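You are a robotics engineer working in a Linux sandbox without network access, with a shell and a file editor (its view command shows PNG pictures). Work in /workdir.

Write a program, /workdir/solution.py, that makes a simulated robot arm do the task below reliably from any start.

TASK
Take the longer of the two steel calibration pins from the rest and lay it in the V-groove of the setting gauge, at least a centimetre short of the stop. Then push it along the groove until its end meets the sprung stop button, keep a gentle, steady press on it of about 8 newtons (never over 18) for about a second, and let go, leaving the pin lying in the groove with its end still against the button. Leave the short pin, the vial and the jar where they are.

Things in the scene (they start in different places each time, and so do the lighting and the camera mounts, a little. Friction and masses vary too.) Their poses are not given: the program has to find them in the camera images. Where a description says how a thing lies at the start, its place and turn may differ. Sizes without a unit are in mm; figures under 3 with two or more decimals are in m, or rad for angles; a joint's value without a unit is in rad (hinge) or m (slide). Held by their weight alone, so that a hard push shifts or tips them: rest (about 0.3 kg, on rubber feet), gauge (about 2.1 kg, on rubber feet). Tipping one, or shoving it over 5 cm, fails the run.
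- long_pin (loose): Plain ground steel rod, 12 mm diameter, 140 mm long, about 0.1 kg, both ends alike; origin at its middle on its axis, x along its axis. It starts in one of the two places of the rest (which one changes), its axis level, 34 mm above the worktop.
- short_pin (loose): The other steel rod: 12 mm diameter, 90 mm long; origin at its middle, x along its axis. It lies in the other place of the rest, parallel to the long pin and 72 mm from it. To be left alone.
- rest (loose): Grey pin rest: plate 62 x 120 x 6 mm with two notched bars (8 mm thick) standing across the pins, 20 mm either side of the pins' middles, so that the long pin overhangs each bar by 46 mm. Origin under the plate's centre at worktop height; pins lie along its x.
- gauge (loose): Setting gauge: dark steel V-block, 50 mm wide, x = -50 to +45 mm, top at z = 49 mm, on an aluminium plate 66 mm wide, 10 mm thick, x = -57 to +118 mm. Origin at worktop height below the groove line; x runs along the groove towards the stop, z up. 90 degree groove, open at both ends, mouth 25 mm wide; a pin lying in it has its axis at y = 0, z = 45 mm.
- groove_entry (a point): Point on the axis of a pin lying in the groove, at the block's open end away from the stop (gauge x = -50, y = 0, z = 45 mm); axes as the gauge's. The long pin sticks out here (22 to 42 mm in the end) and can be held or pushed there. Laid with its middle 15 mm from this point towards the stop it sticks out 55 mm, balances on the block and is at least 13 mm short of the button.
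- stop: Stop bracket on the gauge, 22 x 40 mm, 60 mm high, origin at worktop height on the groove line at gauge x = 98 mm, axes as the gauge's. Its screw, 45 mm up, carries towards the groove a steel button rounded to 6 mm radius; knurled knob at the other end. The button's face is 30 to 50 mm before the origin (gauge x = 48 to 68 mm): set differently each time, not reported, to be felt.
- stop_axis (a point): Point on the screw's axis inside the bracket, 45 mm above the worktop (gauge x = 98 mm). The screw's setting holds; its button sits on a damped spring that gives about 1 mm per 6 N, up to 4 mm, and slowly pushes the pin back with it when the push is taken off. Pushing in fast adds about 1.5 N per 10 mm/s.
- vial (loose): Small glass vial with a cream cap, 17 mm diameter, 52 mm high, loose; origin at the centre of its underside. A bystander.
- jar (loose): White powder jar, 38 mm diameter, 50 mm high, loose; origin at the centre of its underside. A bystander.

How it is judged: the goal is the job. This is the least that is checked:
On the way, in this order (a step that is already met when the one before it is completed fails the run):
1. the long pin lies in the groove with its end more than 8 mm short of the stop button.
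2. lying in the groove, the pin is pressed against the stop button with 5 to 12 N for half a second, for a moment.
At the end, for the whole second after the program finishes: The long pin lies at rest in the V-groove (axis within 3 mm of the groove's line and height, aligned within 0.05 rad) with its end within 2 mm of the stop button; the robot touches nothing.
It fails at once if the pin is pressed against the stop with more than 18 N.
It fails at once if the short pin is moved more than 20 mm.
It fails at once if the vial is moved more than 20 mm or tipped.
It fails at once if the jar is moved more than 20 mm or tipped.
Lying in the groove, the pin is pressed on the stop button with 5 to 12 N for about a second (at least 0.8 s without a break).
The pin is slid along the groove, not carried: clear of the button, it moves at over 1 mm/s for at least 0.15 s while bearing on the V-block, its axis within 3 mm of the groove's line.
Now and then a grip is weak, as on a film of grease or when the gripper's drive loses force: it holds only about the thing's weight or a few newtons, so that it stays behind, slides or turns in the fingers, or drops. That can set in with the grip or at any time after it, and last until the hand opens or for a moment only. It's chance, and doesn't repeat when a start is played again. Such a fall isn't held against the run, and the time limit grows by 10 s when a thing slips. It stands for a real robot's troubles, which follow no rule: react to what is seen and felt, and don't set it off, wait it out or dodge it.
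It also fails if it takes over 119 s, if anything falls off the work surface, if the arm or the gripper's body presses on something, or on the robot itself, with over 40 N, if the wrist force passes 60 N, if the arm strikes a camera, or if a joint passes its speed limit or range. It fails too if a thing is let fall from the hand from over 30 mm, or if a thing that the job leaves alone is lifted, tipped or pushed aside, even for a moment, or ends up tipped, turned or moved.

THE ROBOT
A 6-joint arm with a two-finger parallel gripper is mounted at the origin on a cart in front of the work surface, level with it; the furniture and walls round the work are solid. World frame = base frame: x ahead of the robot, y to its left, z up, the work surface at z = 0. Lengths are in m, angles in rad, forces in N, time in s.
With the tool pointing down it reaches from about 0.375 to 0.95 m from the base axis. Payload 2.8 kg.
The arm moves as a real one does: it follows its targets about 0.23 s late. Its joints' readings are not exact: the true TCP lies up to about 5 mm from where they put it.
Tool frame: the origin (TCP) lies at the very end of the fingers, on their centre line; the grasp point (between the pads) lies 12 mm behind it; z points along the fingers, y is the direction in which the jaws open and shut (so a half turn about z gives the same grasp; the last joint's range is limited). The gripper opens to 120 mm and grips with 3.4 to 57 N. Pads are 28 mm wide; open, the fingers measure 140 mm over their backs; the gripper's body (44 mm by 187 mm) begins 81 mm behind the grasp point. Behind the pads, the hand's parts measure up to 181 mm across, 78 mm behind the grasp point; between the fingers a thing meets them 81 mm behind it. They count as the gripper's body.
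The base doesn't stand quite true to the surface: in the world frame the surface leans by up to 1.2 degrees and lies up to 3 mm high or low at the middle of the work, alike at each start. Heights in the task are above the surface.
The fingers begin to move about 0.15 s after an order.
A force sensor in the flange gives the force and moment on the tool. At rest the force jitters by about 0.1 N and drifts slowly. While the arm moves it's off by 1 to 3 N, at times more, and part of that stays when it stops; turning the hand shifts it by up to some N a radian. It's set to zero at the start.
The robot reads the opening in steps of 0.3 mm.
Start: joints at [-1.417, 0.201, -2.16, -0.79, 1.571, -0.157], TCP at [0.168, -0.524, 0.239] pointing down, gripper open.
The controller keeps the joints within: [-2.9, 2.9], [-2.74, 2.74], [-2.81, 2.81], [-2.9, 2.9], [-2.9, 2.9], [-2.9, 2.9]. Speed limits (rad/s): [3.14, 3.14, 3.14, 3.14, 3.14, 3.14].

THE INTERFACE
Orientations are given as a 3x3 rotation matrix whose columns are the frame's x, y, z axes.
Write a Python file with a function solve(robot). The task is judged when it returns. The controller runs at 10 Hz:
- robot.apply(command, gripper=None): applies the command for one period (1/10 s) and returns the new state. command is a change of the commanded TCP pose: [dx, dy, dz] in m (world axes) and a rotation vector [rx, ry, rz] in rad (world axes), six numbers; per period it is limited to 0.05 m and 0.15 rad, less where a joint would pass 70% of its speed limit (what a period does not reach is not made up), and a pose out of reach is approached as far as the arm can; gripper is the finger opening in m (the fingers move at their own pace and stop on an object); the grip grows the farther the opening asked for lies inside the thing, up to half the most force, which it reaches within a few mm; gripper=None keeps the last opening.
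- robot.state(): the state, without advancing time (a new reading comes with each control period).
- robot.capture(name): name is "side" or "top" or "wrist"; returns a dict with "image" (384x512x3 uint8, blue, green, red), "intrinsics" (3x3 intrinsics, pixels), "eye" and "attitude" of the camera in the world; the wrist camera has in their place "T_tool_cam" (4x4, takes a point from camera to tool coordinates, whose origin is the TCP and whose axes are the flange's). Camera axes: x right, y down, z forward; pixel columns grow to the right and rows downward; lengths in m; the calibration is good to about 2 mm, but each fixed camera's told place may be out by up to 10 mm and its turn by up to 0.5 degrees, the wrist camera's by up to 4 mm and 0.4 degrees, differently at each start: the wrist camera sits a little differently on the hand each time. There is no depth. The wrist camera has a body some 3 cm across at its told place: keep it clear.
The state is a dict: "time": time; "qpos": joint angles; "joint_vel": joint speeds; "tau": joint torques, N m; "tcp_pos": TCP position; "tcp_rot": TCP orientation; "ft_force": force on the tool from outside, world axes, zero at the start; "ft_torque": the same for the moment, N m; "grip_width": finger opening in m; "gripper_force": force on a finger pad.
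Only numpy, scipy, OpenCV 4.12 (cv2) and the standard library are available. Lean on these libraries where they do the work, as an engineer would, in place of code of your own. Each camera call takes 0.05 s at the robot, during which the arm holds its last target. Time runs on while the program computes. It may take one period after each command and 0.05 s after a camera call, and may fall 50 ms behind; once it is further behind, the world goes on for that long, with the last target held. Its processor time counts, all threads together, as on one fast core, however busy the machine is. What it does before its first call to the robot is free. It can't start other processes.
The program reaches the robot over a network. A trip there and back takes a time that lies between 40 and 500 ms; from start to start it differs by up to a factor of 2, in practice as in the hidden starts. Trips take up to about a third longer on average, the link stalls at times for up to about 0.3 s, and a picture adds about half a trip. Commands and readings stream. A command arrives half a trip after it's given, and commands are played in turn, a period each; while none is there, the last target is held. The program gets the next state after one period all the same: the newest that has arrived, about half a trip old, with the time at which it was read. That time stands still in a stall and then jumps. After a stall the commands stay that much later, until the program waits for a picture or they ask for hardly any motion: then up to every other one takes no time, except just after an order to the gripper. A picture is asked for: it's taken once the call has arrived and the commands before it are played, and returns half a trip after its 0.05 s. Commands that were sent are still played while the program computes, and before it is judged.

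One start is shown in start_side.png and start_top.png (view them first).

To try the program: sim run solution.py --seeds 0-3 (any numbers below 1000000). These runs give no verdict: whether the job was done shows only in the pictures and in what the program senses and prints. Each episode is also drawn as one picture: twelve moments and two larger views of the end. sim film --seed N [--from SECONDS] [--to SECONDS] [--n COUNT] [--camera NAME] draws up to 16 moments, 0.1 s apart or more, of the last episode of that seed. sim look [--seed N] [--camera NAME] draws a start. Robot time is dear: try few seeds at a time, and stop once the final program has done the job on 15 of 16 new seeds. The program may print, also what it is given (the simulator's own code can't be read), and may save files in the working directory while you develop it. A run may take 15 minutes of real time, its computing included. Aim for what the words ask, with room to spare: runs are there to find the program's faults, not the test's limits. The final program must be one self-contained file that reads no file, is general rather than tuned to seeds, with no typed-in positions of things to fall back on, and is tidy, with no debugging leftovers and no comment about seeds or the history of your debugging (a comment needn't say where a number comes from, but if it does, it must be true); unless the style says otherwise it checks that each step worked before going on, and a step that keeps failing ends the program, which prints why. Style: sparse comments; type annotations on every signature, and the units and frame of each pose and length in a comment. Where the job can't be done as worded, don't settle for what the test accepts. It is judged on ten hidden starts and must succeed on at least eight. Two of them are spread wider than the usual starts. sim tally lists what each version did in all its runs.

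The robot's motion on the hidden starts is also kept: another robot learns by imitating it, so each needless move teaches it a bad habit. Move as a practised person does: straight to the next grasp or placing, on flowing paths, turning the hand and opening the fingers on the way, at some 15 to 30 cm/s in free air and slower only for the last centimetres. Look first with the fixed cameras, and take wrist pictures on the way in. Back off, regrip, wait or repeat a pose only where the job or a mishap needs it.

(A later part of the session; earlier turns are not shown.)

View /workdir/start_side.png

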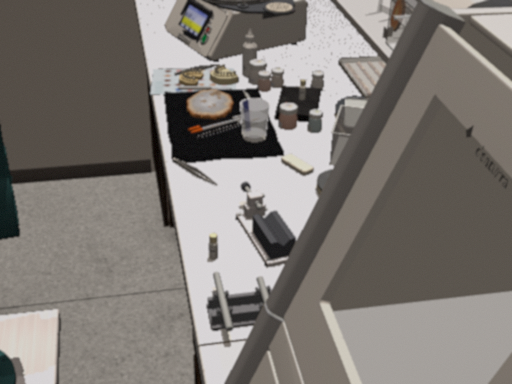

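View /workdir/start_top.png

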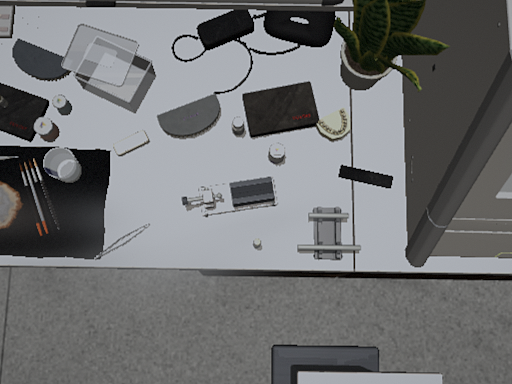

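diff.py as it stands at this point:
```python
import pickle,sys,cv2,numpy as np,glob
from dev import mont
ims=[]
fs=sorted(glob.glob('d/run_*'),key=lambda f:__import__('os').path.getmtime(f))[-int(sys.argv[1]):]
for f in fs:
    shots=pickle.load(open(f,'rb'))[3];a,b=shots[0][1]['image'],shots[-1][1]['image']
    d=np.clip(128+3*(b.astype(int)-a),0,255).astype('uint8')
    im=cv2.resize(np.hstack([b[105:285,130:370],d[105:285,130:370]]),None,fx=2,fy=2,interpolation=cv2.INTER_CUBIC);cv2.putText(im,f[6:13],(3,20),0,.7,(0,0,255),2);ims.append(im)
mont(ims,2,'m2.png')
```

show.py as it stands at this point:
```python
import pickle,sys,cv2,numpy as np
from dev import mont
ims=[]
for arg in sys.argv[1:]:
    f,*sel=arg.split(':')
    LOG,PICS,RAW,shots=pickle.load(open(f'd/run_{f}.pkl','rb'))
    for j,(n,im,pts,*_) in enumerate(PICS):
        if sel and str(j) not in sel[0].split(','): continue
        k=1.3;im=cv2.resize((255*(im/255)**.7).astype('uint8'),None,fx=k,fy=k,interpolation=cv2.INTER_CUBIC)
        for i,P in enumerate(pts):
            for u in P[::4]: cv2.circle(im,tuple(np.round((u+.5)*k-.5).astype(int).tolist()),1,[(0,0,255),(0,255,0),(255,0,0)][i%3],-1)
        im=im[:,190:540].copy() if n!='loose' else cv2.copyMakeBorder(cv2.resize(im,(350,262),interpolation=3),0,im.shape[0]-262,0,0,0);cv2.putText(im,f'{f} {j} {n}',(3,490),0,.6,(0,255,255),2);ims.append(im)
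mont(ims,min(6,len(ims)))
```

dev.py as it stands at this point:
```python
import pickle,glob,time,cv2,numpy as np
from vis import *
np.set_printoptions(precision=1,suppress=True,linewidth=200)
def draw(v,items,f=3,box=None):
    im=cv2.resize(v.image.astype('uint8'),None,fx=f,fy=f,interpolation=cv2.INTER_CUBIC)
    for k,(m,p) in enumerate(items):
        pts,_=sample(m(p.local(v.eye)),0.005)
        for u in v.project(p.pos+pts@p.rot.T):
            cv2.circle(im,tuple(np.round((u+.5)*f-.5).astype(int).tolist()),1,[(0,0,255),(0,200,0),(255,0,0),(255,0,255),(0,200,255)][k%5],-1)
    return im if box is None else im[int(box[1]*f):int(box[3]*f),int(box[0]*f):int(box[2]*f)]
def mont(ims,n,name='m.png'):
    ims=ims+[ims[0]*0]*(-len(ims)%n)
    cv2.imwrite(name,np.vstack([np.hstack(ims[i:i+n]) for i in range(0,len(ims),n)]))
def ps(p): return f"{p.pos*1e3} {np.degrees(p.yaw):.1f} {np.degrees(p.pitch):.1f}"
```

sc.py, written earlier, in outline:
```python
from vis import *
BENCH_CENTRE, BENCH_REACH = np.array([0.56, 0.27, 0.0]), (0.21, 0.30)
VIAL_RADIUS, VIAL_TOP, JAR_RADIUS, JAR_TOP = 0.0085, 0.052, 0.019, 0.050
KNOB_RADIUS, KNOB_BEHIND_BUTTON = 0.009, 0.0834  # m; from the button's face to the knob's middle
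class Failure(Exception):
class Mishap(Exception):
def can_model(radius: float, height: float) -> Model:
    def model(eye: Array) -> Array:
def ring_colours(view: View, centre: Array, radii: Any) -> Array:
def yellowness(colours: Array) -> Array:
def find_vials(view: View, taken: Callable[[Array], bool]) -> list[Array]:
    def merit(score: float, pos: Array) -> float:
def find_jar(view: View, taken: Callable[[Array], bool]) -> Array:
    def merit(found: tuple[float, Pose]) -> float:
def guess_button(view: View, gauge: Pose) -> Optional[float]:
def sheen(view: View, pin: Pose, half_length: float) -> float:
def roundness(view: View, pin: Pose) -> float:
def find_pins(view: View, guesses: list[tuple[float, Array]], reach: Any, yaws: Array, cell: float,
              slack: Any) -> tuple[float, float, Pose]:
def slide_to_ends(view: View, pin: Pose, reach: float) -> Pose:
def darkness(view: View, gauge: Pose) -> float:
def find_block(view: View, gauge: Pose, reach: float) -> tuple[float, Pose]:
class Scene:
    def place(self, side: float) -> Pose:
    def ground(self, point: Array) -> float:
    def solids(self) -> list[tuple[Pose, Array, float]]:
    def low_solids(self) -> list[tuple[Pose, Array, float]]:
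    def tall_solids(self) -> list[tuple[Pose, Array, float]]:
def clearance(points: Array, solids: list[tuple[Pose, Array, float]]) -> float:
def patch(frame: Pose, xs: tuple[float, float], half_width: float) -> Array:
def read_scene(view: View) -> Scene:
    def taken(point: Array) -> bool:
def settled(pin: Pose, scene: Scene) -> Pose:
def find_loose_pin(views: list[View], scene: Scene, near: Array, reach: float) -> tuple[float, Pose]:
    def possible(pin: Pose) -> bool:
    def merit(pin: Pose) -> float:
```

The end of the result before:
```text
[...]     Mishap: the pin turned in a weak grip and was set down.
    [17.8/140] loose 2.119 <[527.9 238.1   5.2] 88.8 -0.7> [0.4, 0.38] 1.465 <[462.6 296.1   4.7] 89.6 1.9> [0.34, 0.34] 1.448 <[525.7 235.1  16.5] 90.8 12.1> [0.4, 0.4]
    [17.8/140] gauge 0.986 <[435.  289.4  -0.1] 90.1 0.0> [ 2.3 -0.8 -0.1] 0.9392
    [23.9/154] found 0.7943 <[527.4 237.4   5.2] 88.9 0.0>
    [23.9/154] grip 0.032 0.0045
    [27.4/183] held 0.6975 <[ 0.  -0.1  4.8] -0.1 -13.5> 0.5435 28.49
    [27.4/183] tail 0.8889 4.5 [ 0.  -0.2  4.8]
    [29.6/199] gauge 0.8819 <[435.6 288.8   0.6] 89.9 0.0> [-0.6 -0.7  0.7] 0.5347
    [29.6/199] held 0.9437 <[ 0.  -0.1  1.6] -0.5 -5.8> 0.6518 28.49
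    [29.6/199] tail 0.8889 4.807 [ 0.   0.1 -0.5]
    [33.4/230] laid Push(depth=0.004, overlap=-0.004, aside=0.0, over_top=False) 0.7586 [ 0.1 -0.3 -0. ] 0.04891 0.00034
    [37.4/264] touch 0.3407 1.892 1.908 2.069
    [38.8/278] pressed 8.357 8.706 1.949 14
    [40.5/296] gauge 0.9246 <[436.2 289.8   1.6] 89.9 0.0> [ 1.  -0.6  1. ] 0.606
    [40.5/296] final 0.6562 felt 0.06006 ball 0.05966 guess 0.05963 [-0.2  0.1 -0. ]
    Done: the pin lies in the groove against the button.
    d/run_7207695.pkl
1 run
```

```bash
cd /workdir && python diff.py 2; python - <<'E'
import pickle,numpy as np
np.set_printoptions(precision=1,suppress=True,linewidth=200)
L=pickle.load(open('d/run_7157267.pkl','rb'))[0]
for i,(c,g,s) in enumerate(L):
    if 140<i<200: print(i,round(s['time'],1),s['tcp_pos']*1e3,s['ft_force'],round(s['grip_width']*1e3,1),g)
E
python show.py 7157267
```

View /workdir/m2.png

View /workdir/m.png

```text
141 22.4 [421.3 158.6  53.3] [ 1.1 -1.1 22.1] 26.9 0.027
142 22.5 [428.6 155.3  51.1] [11.1 -1.5 26.2] 26.9 0.027
143 22.6 [413.5 151.7  31.3] [-1.6  0.1  0. ] 26.9 0.027
144 22.7 [411.9 150.1  23.7] [-2.6  0.9 -0.3] 26.9 0.027
145 22.8 [412.2 149.1  17.5] [ 0.3 -0.2  1.6] 26.9 None
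146 22.9 [413.6 148.8  12. ] [1.  0.2 0.5] 26.9 None
147 23.0 [414.4 148.7   8.4] [0.3 0.2 0. ] 26.9 0.0
148 23.1 [414.8 148.7   5.5] [0.8 0.4 0. ] 26.9 0.0
149 23.2 [415.1 148.7   3.9] [ 0.4 -0.1  0.1] 26.9 0.0
150 23.3 [415.3 148.7   3.2] [0.4 0.3 0.5] 26.9 0.0
151 23.4 [415.5 148.7   2.9] [ 0.1 -0.1  1.2] 25.8 0.0
152 23.5 [415.5 148.7   2.8] [0.3 0.  1.8] 11.2 0.0
153 23.6 [415.6 148.7   2.8] [-0.  -0.1  2.8] 11.2 None
154 23.7 [415.6 148.7   2.7] [-0.4  0.   3.2] 11.2 None
155 23.8 [415.6 148.7   2.7] [-0.6 -0.2  3.6] 11.2 None
156 23.9 [415.6 148.7   2.7] [-0.6 -0.   4.3] 11.2 None
157 24.0 [415.6 148.7   2.7] [-0.6  0.3  4.1] 11.2 None
158 24.1 [415.7 148.7   3.4] [-0.1 -0.1 -0.3] 11.2 None
159 24.2 [418.  149.   10.5] [ 0.1  0.3 -1.7] 11.2 None
160 24.3 [418.  149.   20.9] [-1.2  0.3 -0.3] 11.2 None
161 24.4 [418.5 149.2  33.6] [-0.2 -0.6 -1.3] 11.2 None
162 25.0 [416.  148.8  76.5] [ 0.5  0.6 -0.3] 11.2 None
163 25.1 [415.8 149.   77. ] [0.3 0.8 0.4] 11.6 None
164 25.2 [415.4 148.8  77. ] [ 1.2 -0.1 -0.6] 11.2 None
165 25.3 [415.5 148.9  77.2] [0.5 0.3 0.1] 11.2 None
166 25.4 [415.2 148.8  77.3] [ 0.7 -0.  -0. ] 11.2 None
167 25.5 [413.8 149.8  77.7] [ 0.7  0.1 -0.6] 11.2 None
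168 25.6 [413.9 156.6  79.9] [ 0.4 -0.9 -1. ] 11.2 None
169 25.7 [415.3 160.2  81.5] [ 0.1 -0.8 -1.3] 11.2 None
170 25.8 [421.3 184.3  89.3] [-0.2 -0.8 -0.4] 11.2 None
171 25.9 [425.  200.6  92.5] [1.2 0.6 0.2] 11.2 None
172 26.0 [428.1 213.7  94.2] [ 1.2 -1.  -0.8] 11.2 None
173 26.1 [433.1 226.5  96. ] [1.1 0.6 1.5] 11.2 None
174 26.2 [433.7 235.3  89.5] [ 0.6  1.1 -1.3] 11.2 None
175 26.3 [432.1 239.2  81.7] [ 0.4  1.2 -0.2] 11.2 None
176 26.4 [433.3 241.4  78.8] [-0.3  1.1  0.1] 11.2 None
177 27.2 [435.2 244.4  75.9] [ 0.4  0.2 -0.1] 11.2 None
178 27.3 [435.2 244.4  75.9] [ 0.5  0.1 -0.2] 11.2 None
179 27.4 [435.2 244.4  75.9] [ 0.3  0.2 -0.1] 11.2 None
180 27.5 [435.2 244.4  75.9] [-0.   0.1 -0.2] 11.2 None
181 27.6 [435.5 244.5  75.2] [-0.3  0.9 -0.3] 11.2 None
182 27.7 [435.6 244.6  72.7] [-0.6 -0.  -0.5] 11.2 None
183 27.8 [435.7 244.6  68.7] [0.5 0.  0.8] 11.2 None
184 27.9 [436.  244.7  64.3] [ 0.3 -0.6  1.6] 11.2 None
185 28.0 [436.2 244.8  60.1] [0.5 0.1 3.3] 11.2 None
186 28.1 [436.  244.7  56. ] [-0.1  0.3  2.8] 11.2 None
187 28.2 [435.8 244.7  52.6] [ 0.2 -0.2  2.6] 11.2 None
188 28.3 [435.8 244.7  49.9] [ 0.1 -0.8  2.9] 11.2 None
189 28.4 [435.7 244.7  47.8] [ 0.5 -0.9  3. ] 11.2 0.018
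190 28.5 [435.7 244.7  46.4] [ 1.1 -0.6  2.5] 11.2 0.018
191 28.6 [435.7 244.7  45.6] [ 0.4 -0.1  2.5] 11.2 0.018
192 28.7 [435.7 244.7  45.3] [ 0.7 -0.   2.6] 11.2 0.018
193 28.8 [435.6 244.3  45. ] [0.5 0.1 0.6] 13.3 0.018
194 28.9 [435.4 244.2  44.6] [0.1 0.2 1. ] 17.3 0.018
195 29.0 [435.2 244.2  44.5] [-0.3  1.   0.8] 18.0 0.018
196 29.1 [436.  243.4  44.7] [-0.   0.9  1.1] 18.0 0.018
197 29.2 [438.2 241.1  45.4] [0.6 2.1 0.6] 18.0 None
198 29.3 [436.9 235.   44.6] [0.6 0.3 0.2] 18.0 None
199 29.4 [435.  228.2  44.4] [0.2 0.6 1. ] 18.0 None
```

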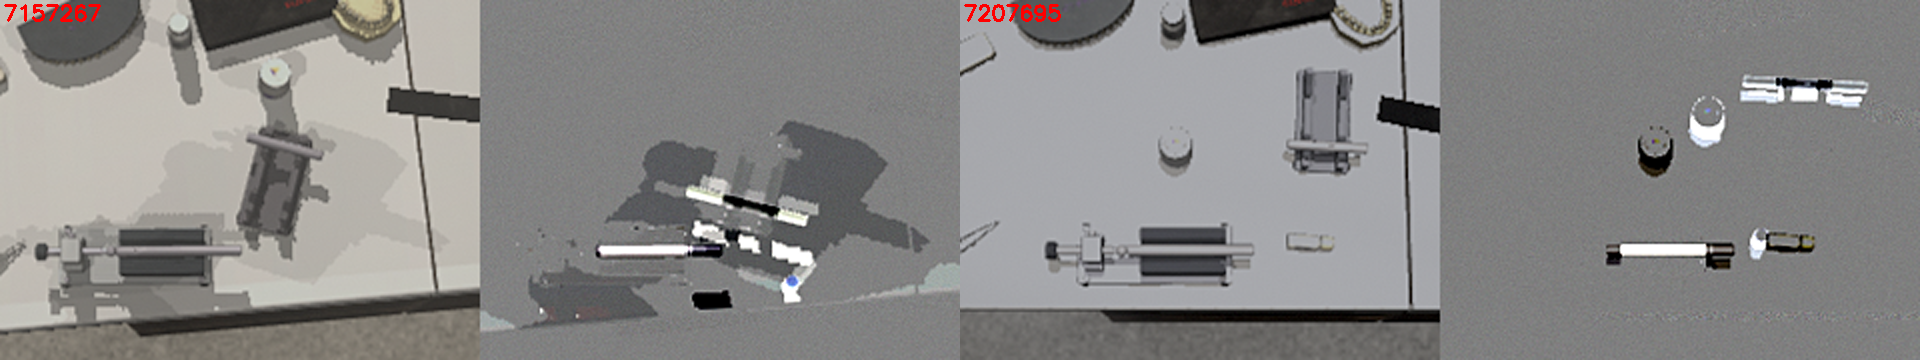

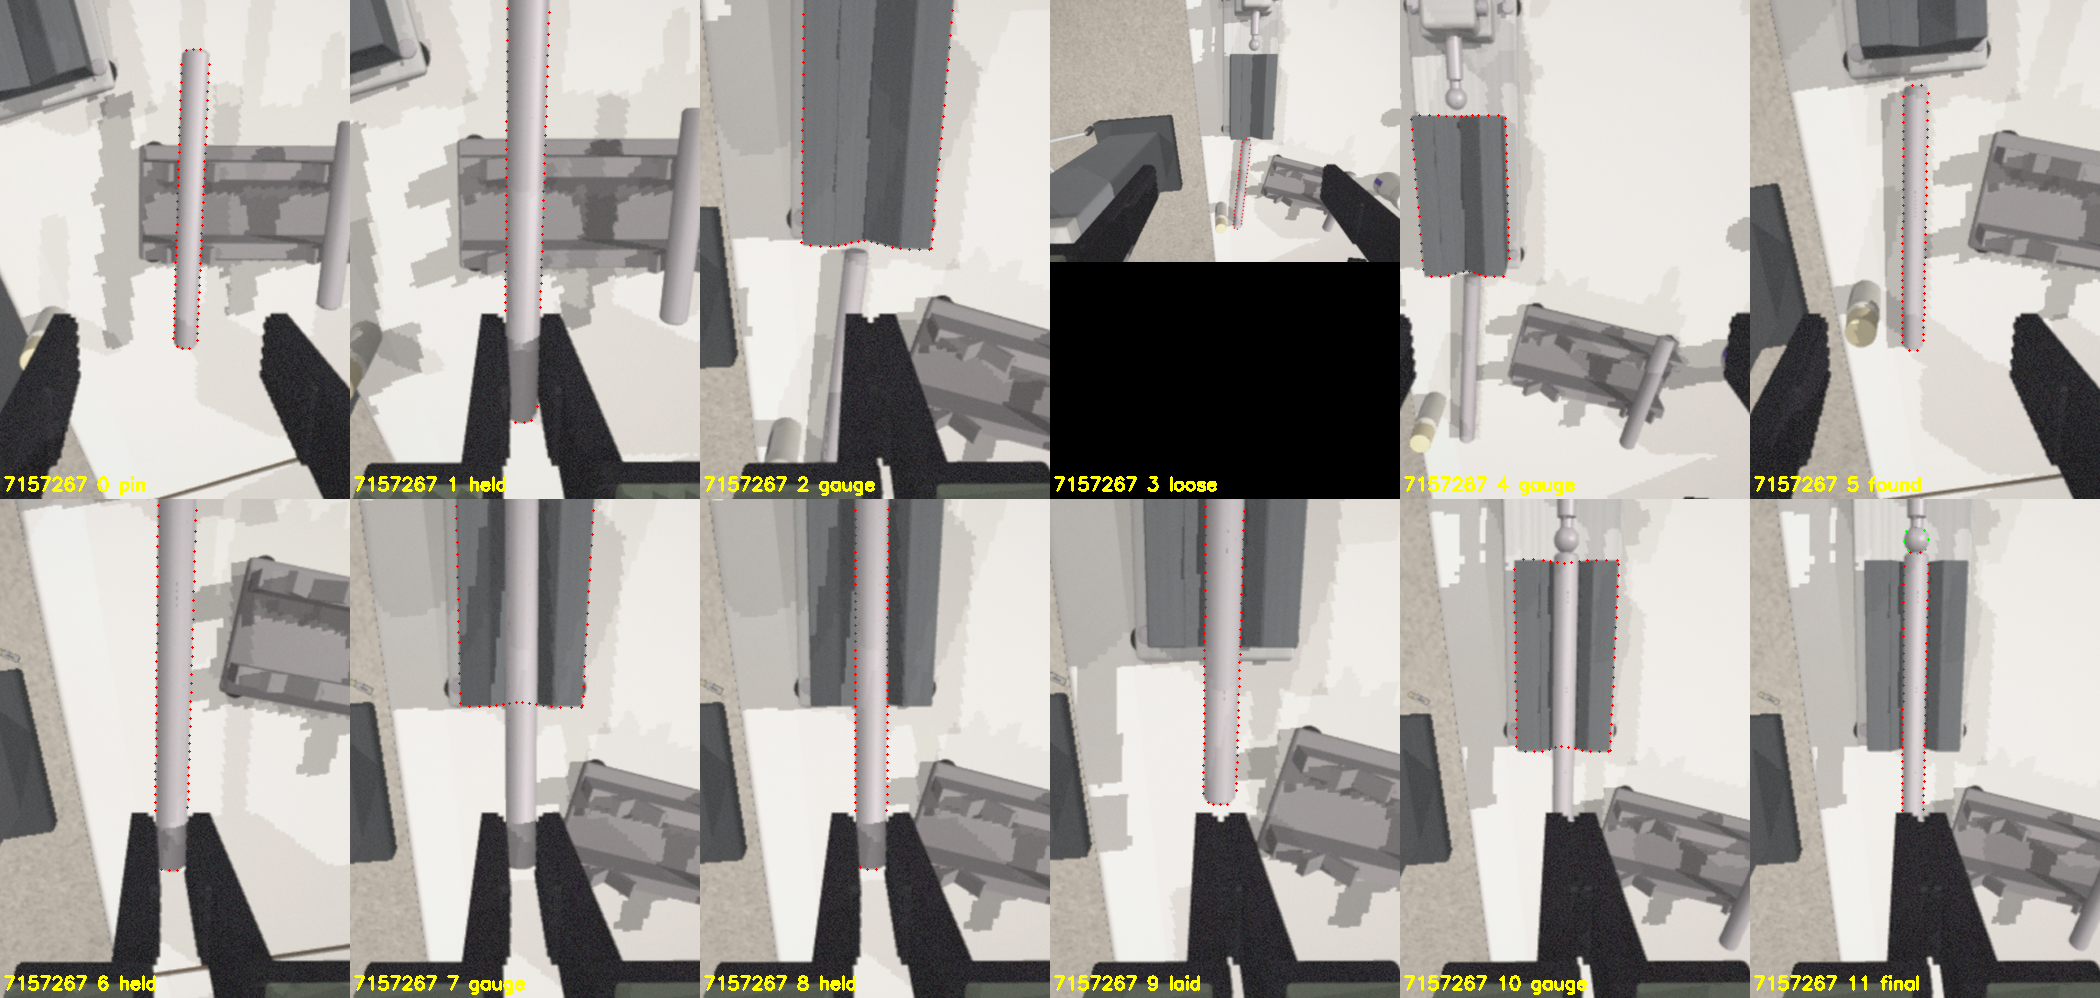

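```bash
cd /workdir && cat > t5.py <<'E'
from dev import *
import sc,sys
from sc import *
ims=[]
for f in sys.argv[1:]:
    LOG,PICS,RAW,shots=pickle.load(open(f'd/run_{f}.pkl','rb'))
    c=shots[0][1];v=View(c['image'],c['intrinsics'],c['eye'],c['attitude']);s=read_scene(v)
    print([(p*1e3,r) for p,r in s.cans])
    ims.append(draw(v,[(disc_model(r),s.gauge.moved(*p)) for p,r in s.cans],2))
mont(ims,2,'m2.png')
E
python t5.py 7207695 7157267; python show.py 7207695; sim film --seed 24 --from 9 --to 34 --n 16 --camera side
```

View /workdir/m2.png

View /workdir/m.png

```text
[(array([ -49.5, -154.5,   50. ]), 0.019), (array([   8.9, -265.7,   52. ]), 0.0085), (array([ -55.5, -145.4,   52. ]), 0.0085)]
[(array([-133.7, -198.8,   50. ]), 0.019), (array([ 231.5, -178.5,   52. ]), 0.0085), (array([-166.6,   35.5,   52. ]), 0.0085), (array([ -29.9, -259.9,   52. ]), 0.0085)]
picture: /workdir/pics/part_2_24.png
```

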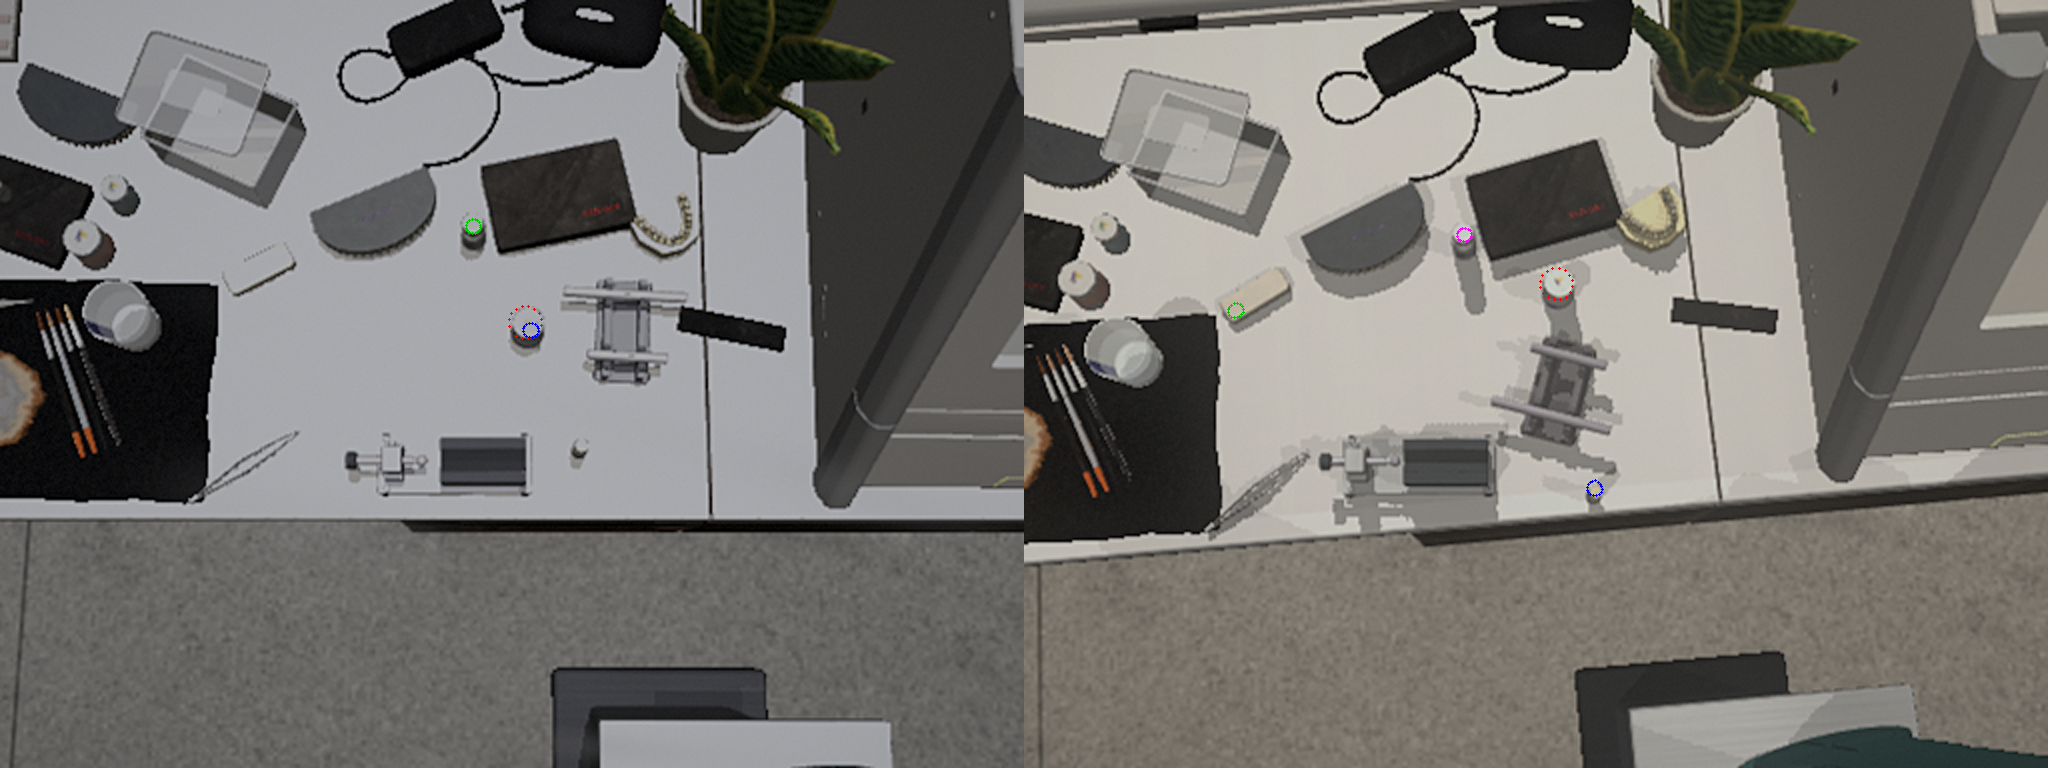

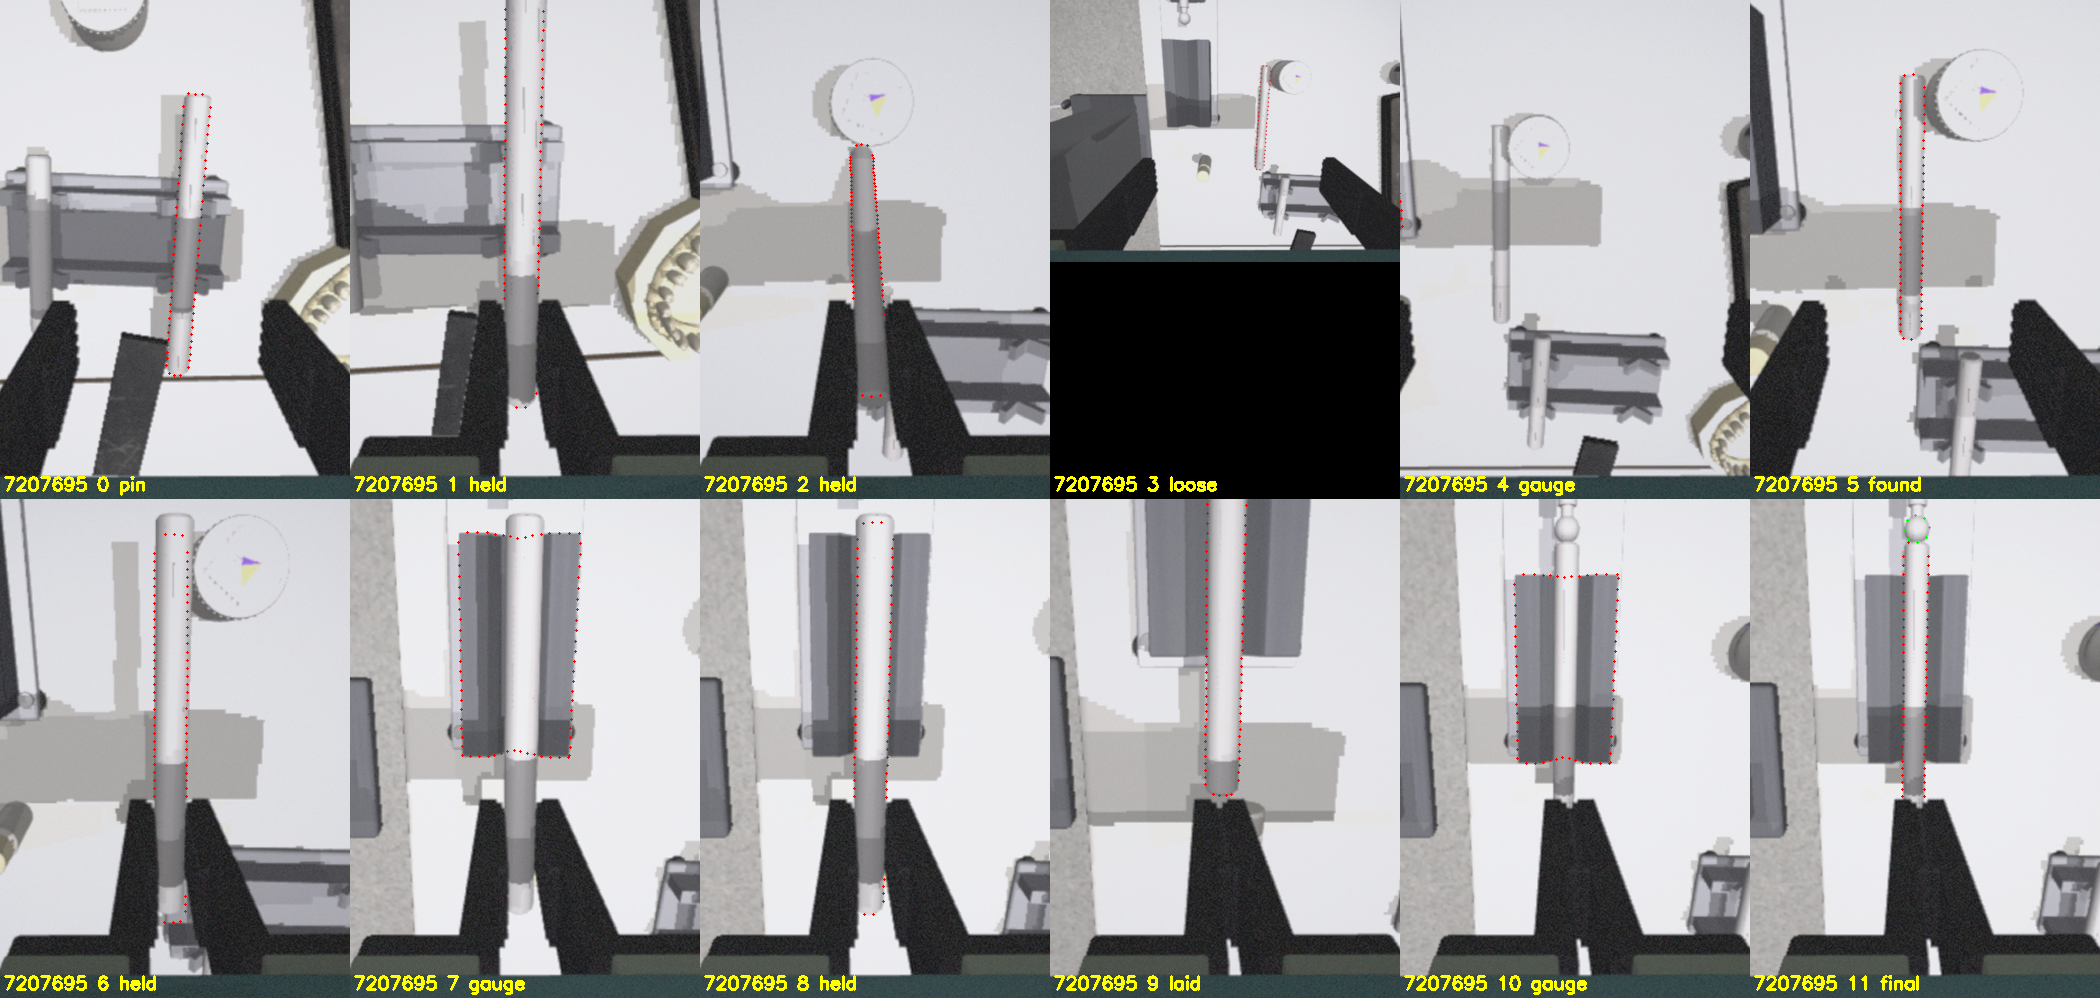

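```bash
cd /workdir && sim look --seed 24 --camera side; ls pics | head -30; ls L | head -3; ls L | grep -c side; ls *.py; python - <<'E'
from dev import *
ims=[]
import glob
for f in sorted(glob.glob('d/run_*'))[-14:]:
    LOG,PICS,RAW,shots=pickle.load(open(f,'rb'))
    ims.append(shots[1][1]['image'])
c=shots[0][1]['image']
ims.append(cv2.resize(c[200:248,258:322],(512,384),interpolation=cv2.INTER_CUBIC))
mont(ims,4,'m2.png')
E
```

View /workdir/m2.png

View /workdir/start_side.png

```text
picture: /workdir/pics/look_199.png
film_13_2.png
film_13_3.png
film_13_4.png
film_13_5.png
film_13_6.png
film_13_7.png
film_13_8.png
film_13_9.png
film_17_10.png
film_17_11.png
film_17_12.png
film_17_13.png
film_21_11.png
film_21_12.png
film_21_13.png
film_21_14.png
film_29_15.png
film_29_16.png
film_29_17.png
film_29_18.png
film_29_19.png
film_29_20.png
film_29_21.png
film_29_22.png
film_30_23.png
film_31_24.png
film_32_25.png
film_33_25.png
film_34_24.png
film_3_0.png
top_0.png
top_1.png
top_10.png
0
build.py
cap.py
dbg.py
dev.py
diff.py
ex.py
hook.py
inj.py
job.py
log.py
pf.py
sc.py
show.py
solution.py
t.py
t2.py
t3.py
t4.py
t5.py
vis.py
```

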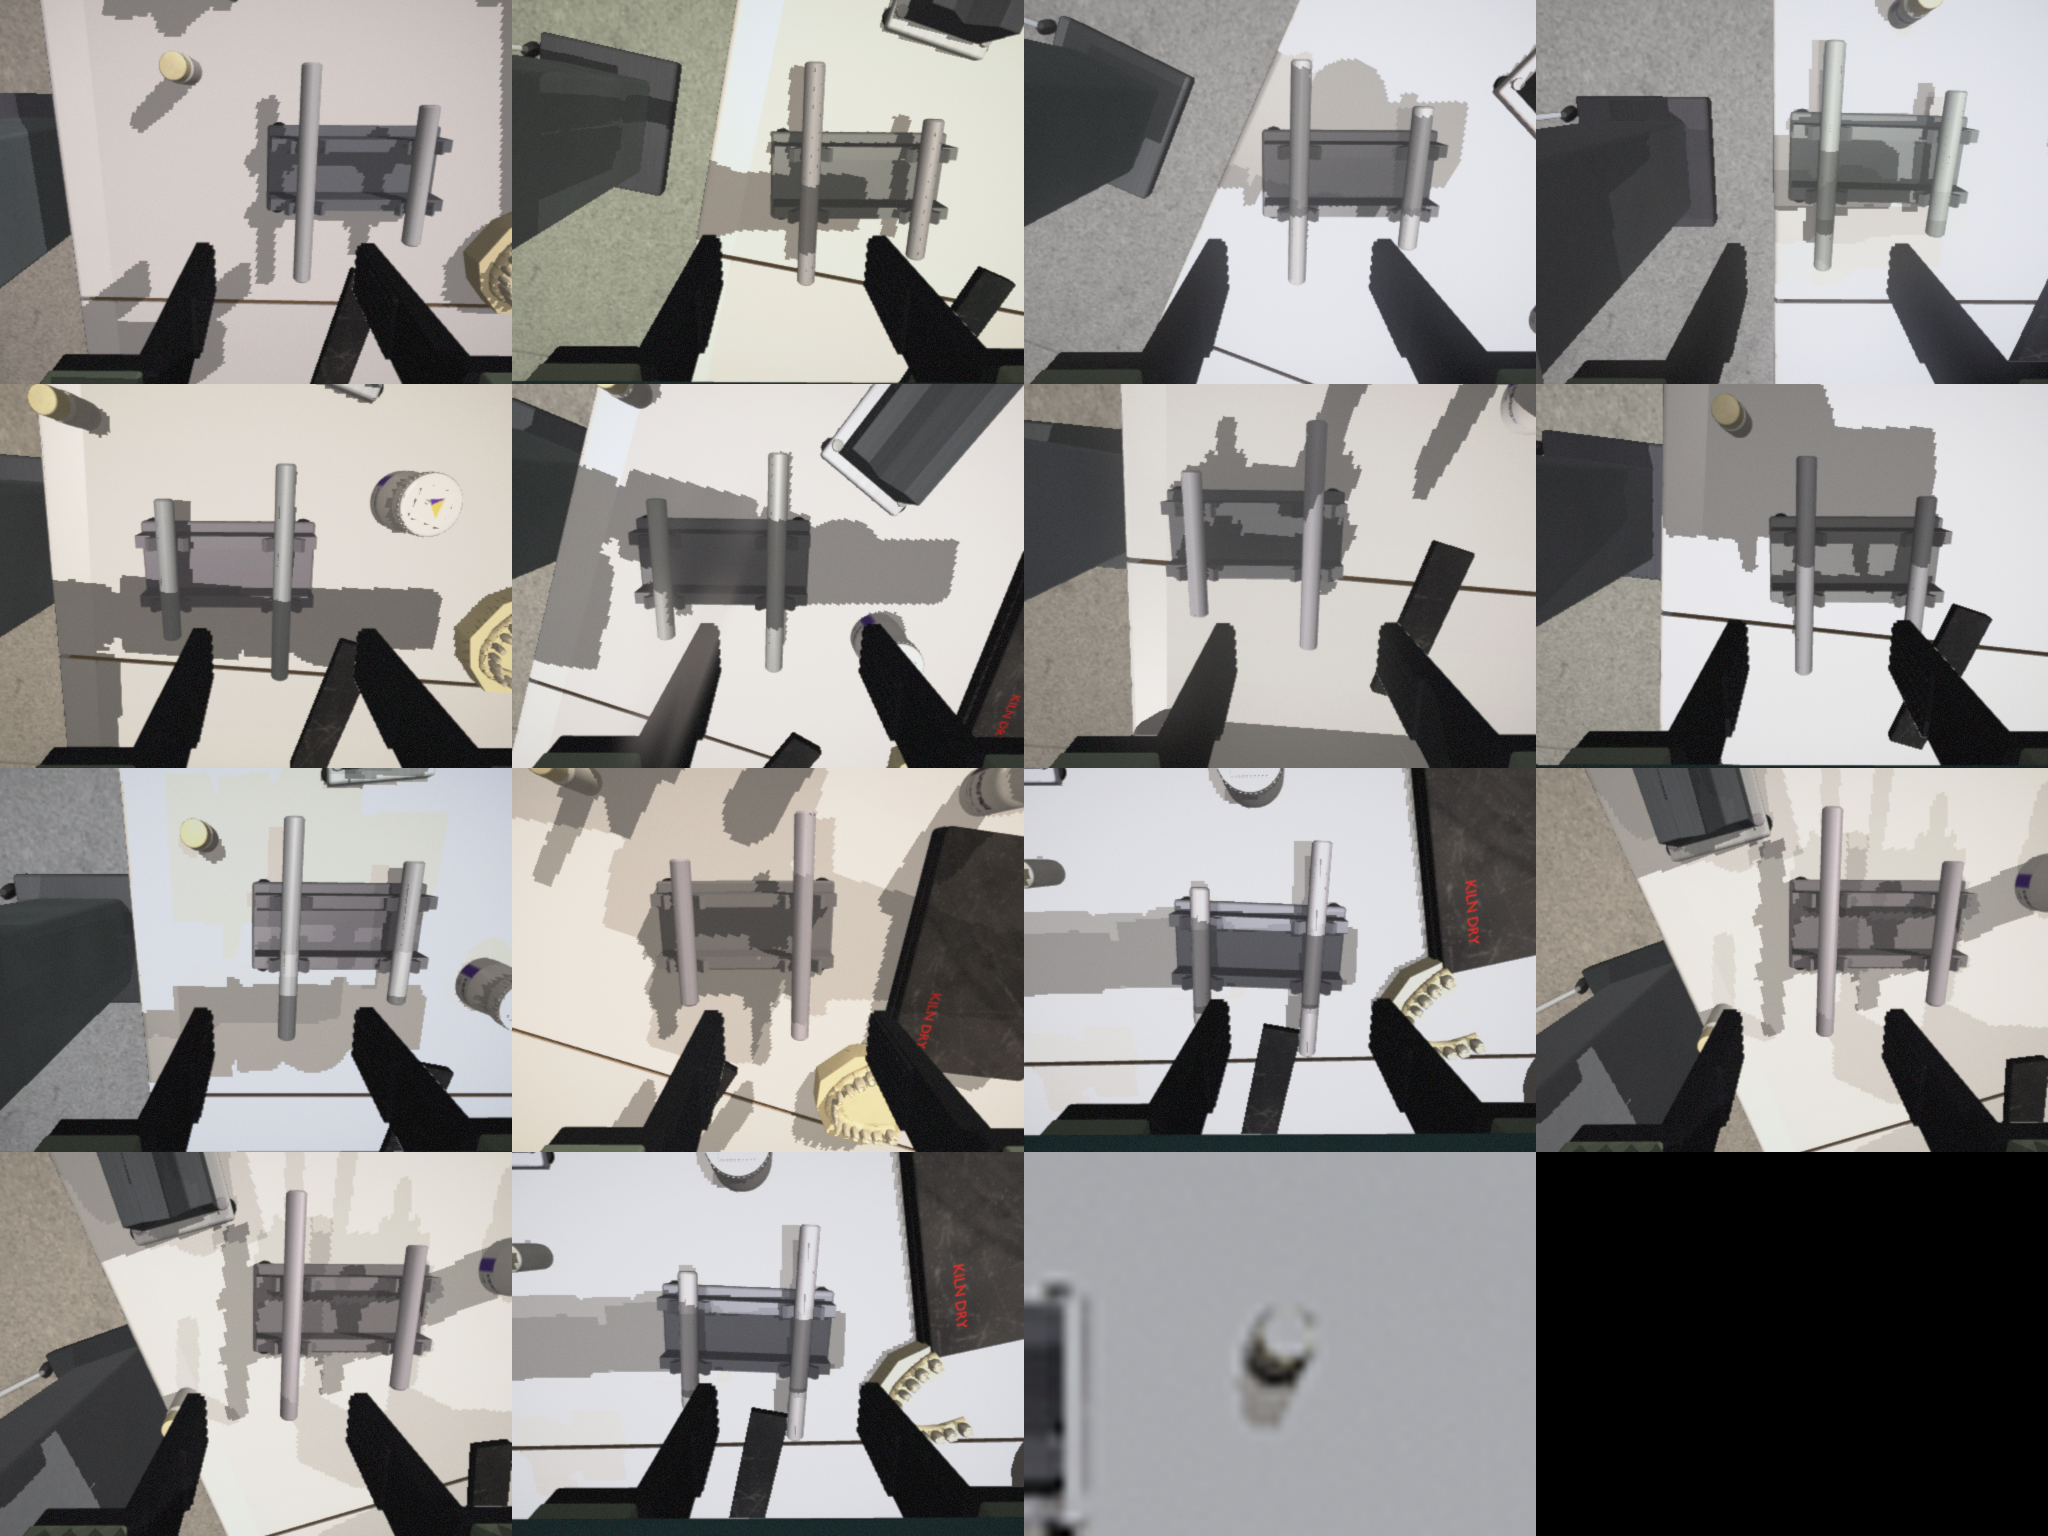

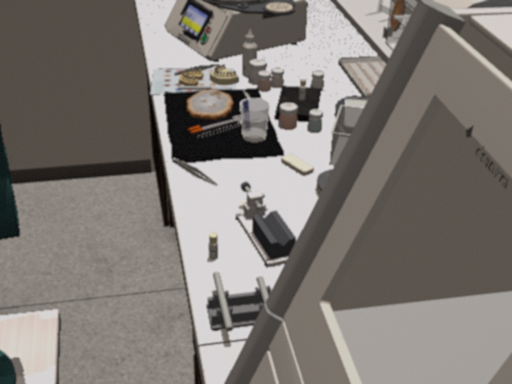

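```bash
cd /workdir && cat t3.py | head -40; cat > t6.py <<'E'
from dev import *
import sc,sys
from sc import *
# cache of scenes + vial candidates
V=[]
seen=[]
for f in sorted(glob.glob('d/run_*')):
    c=pickle.load(open(f,'rb'))[3][0][1];V.append((f[6:13],View(c['image'],c['intrinsics'],c['eye'],c['attitude'])))
print(len(V),V[0][1].eye,V[-1][1].eye)
v=V[-1][1];s=read_scene(v)
m=can_model(VIAL_RADIUS,VIAL_TOP)
for sc_,p in v.search(m,s.gauge.at(-.105,-.01,.052),.015,[0.],.0015,3): print(sc_,s.gauge.local(p.pos)*1e3)
f=v.search(m, BENCH_CENTRE + VIAL_TOP * UP, BENCH_REACH, [0.0], 0.0015, 400);print(f[-1][0],f[0][0])
E
python t6.py
```

```text
from dev import *
from sc import *
o=pickle.load(open(sorted(glob.glob('d/cap*'))[0],'rb'))['top'];ims=[]
for s in (6,24,82,95,49,94,43,106):
    v=View(cv2.imread(f'L/top_{s}.png'),o['intrinsics'],o['eye'],o['attitude'])
    sc=read_scene(v);ims.append(draw(v,[(disc_model(r),sc.gauge.moved(*p)) for p,r in sc.cans],2.4,(160,100,360,285)))
mont(ims,4)
31 [0.3 0.3 1.4] [0.3 0.3 1.3]
0.4879608154296875 [-108.    -5.5   52. ]
0.48425549268722534 [-108.   -11.5   52. ]
0.44877636432647705 [-106.5   -1.    52. ]
0.18489283323287964 0.5608986020088196
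```

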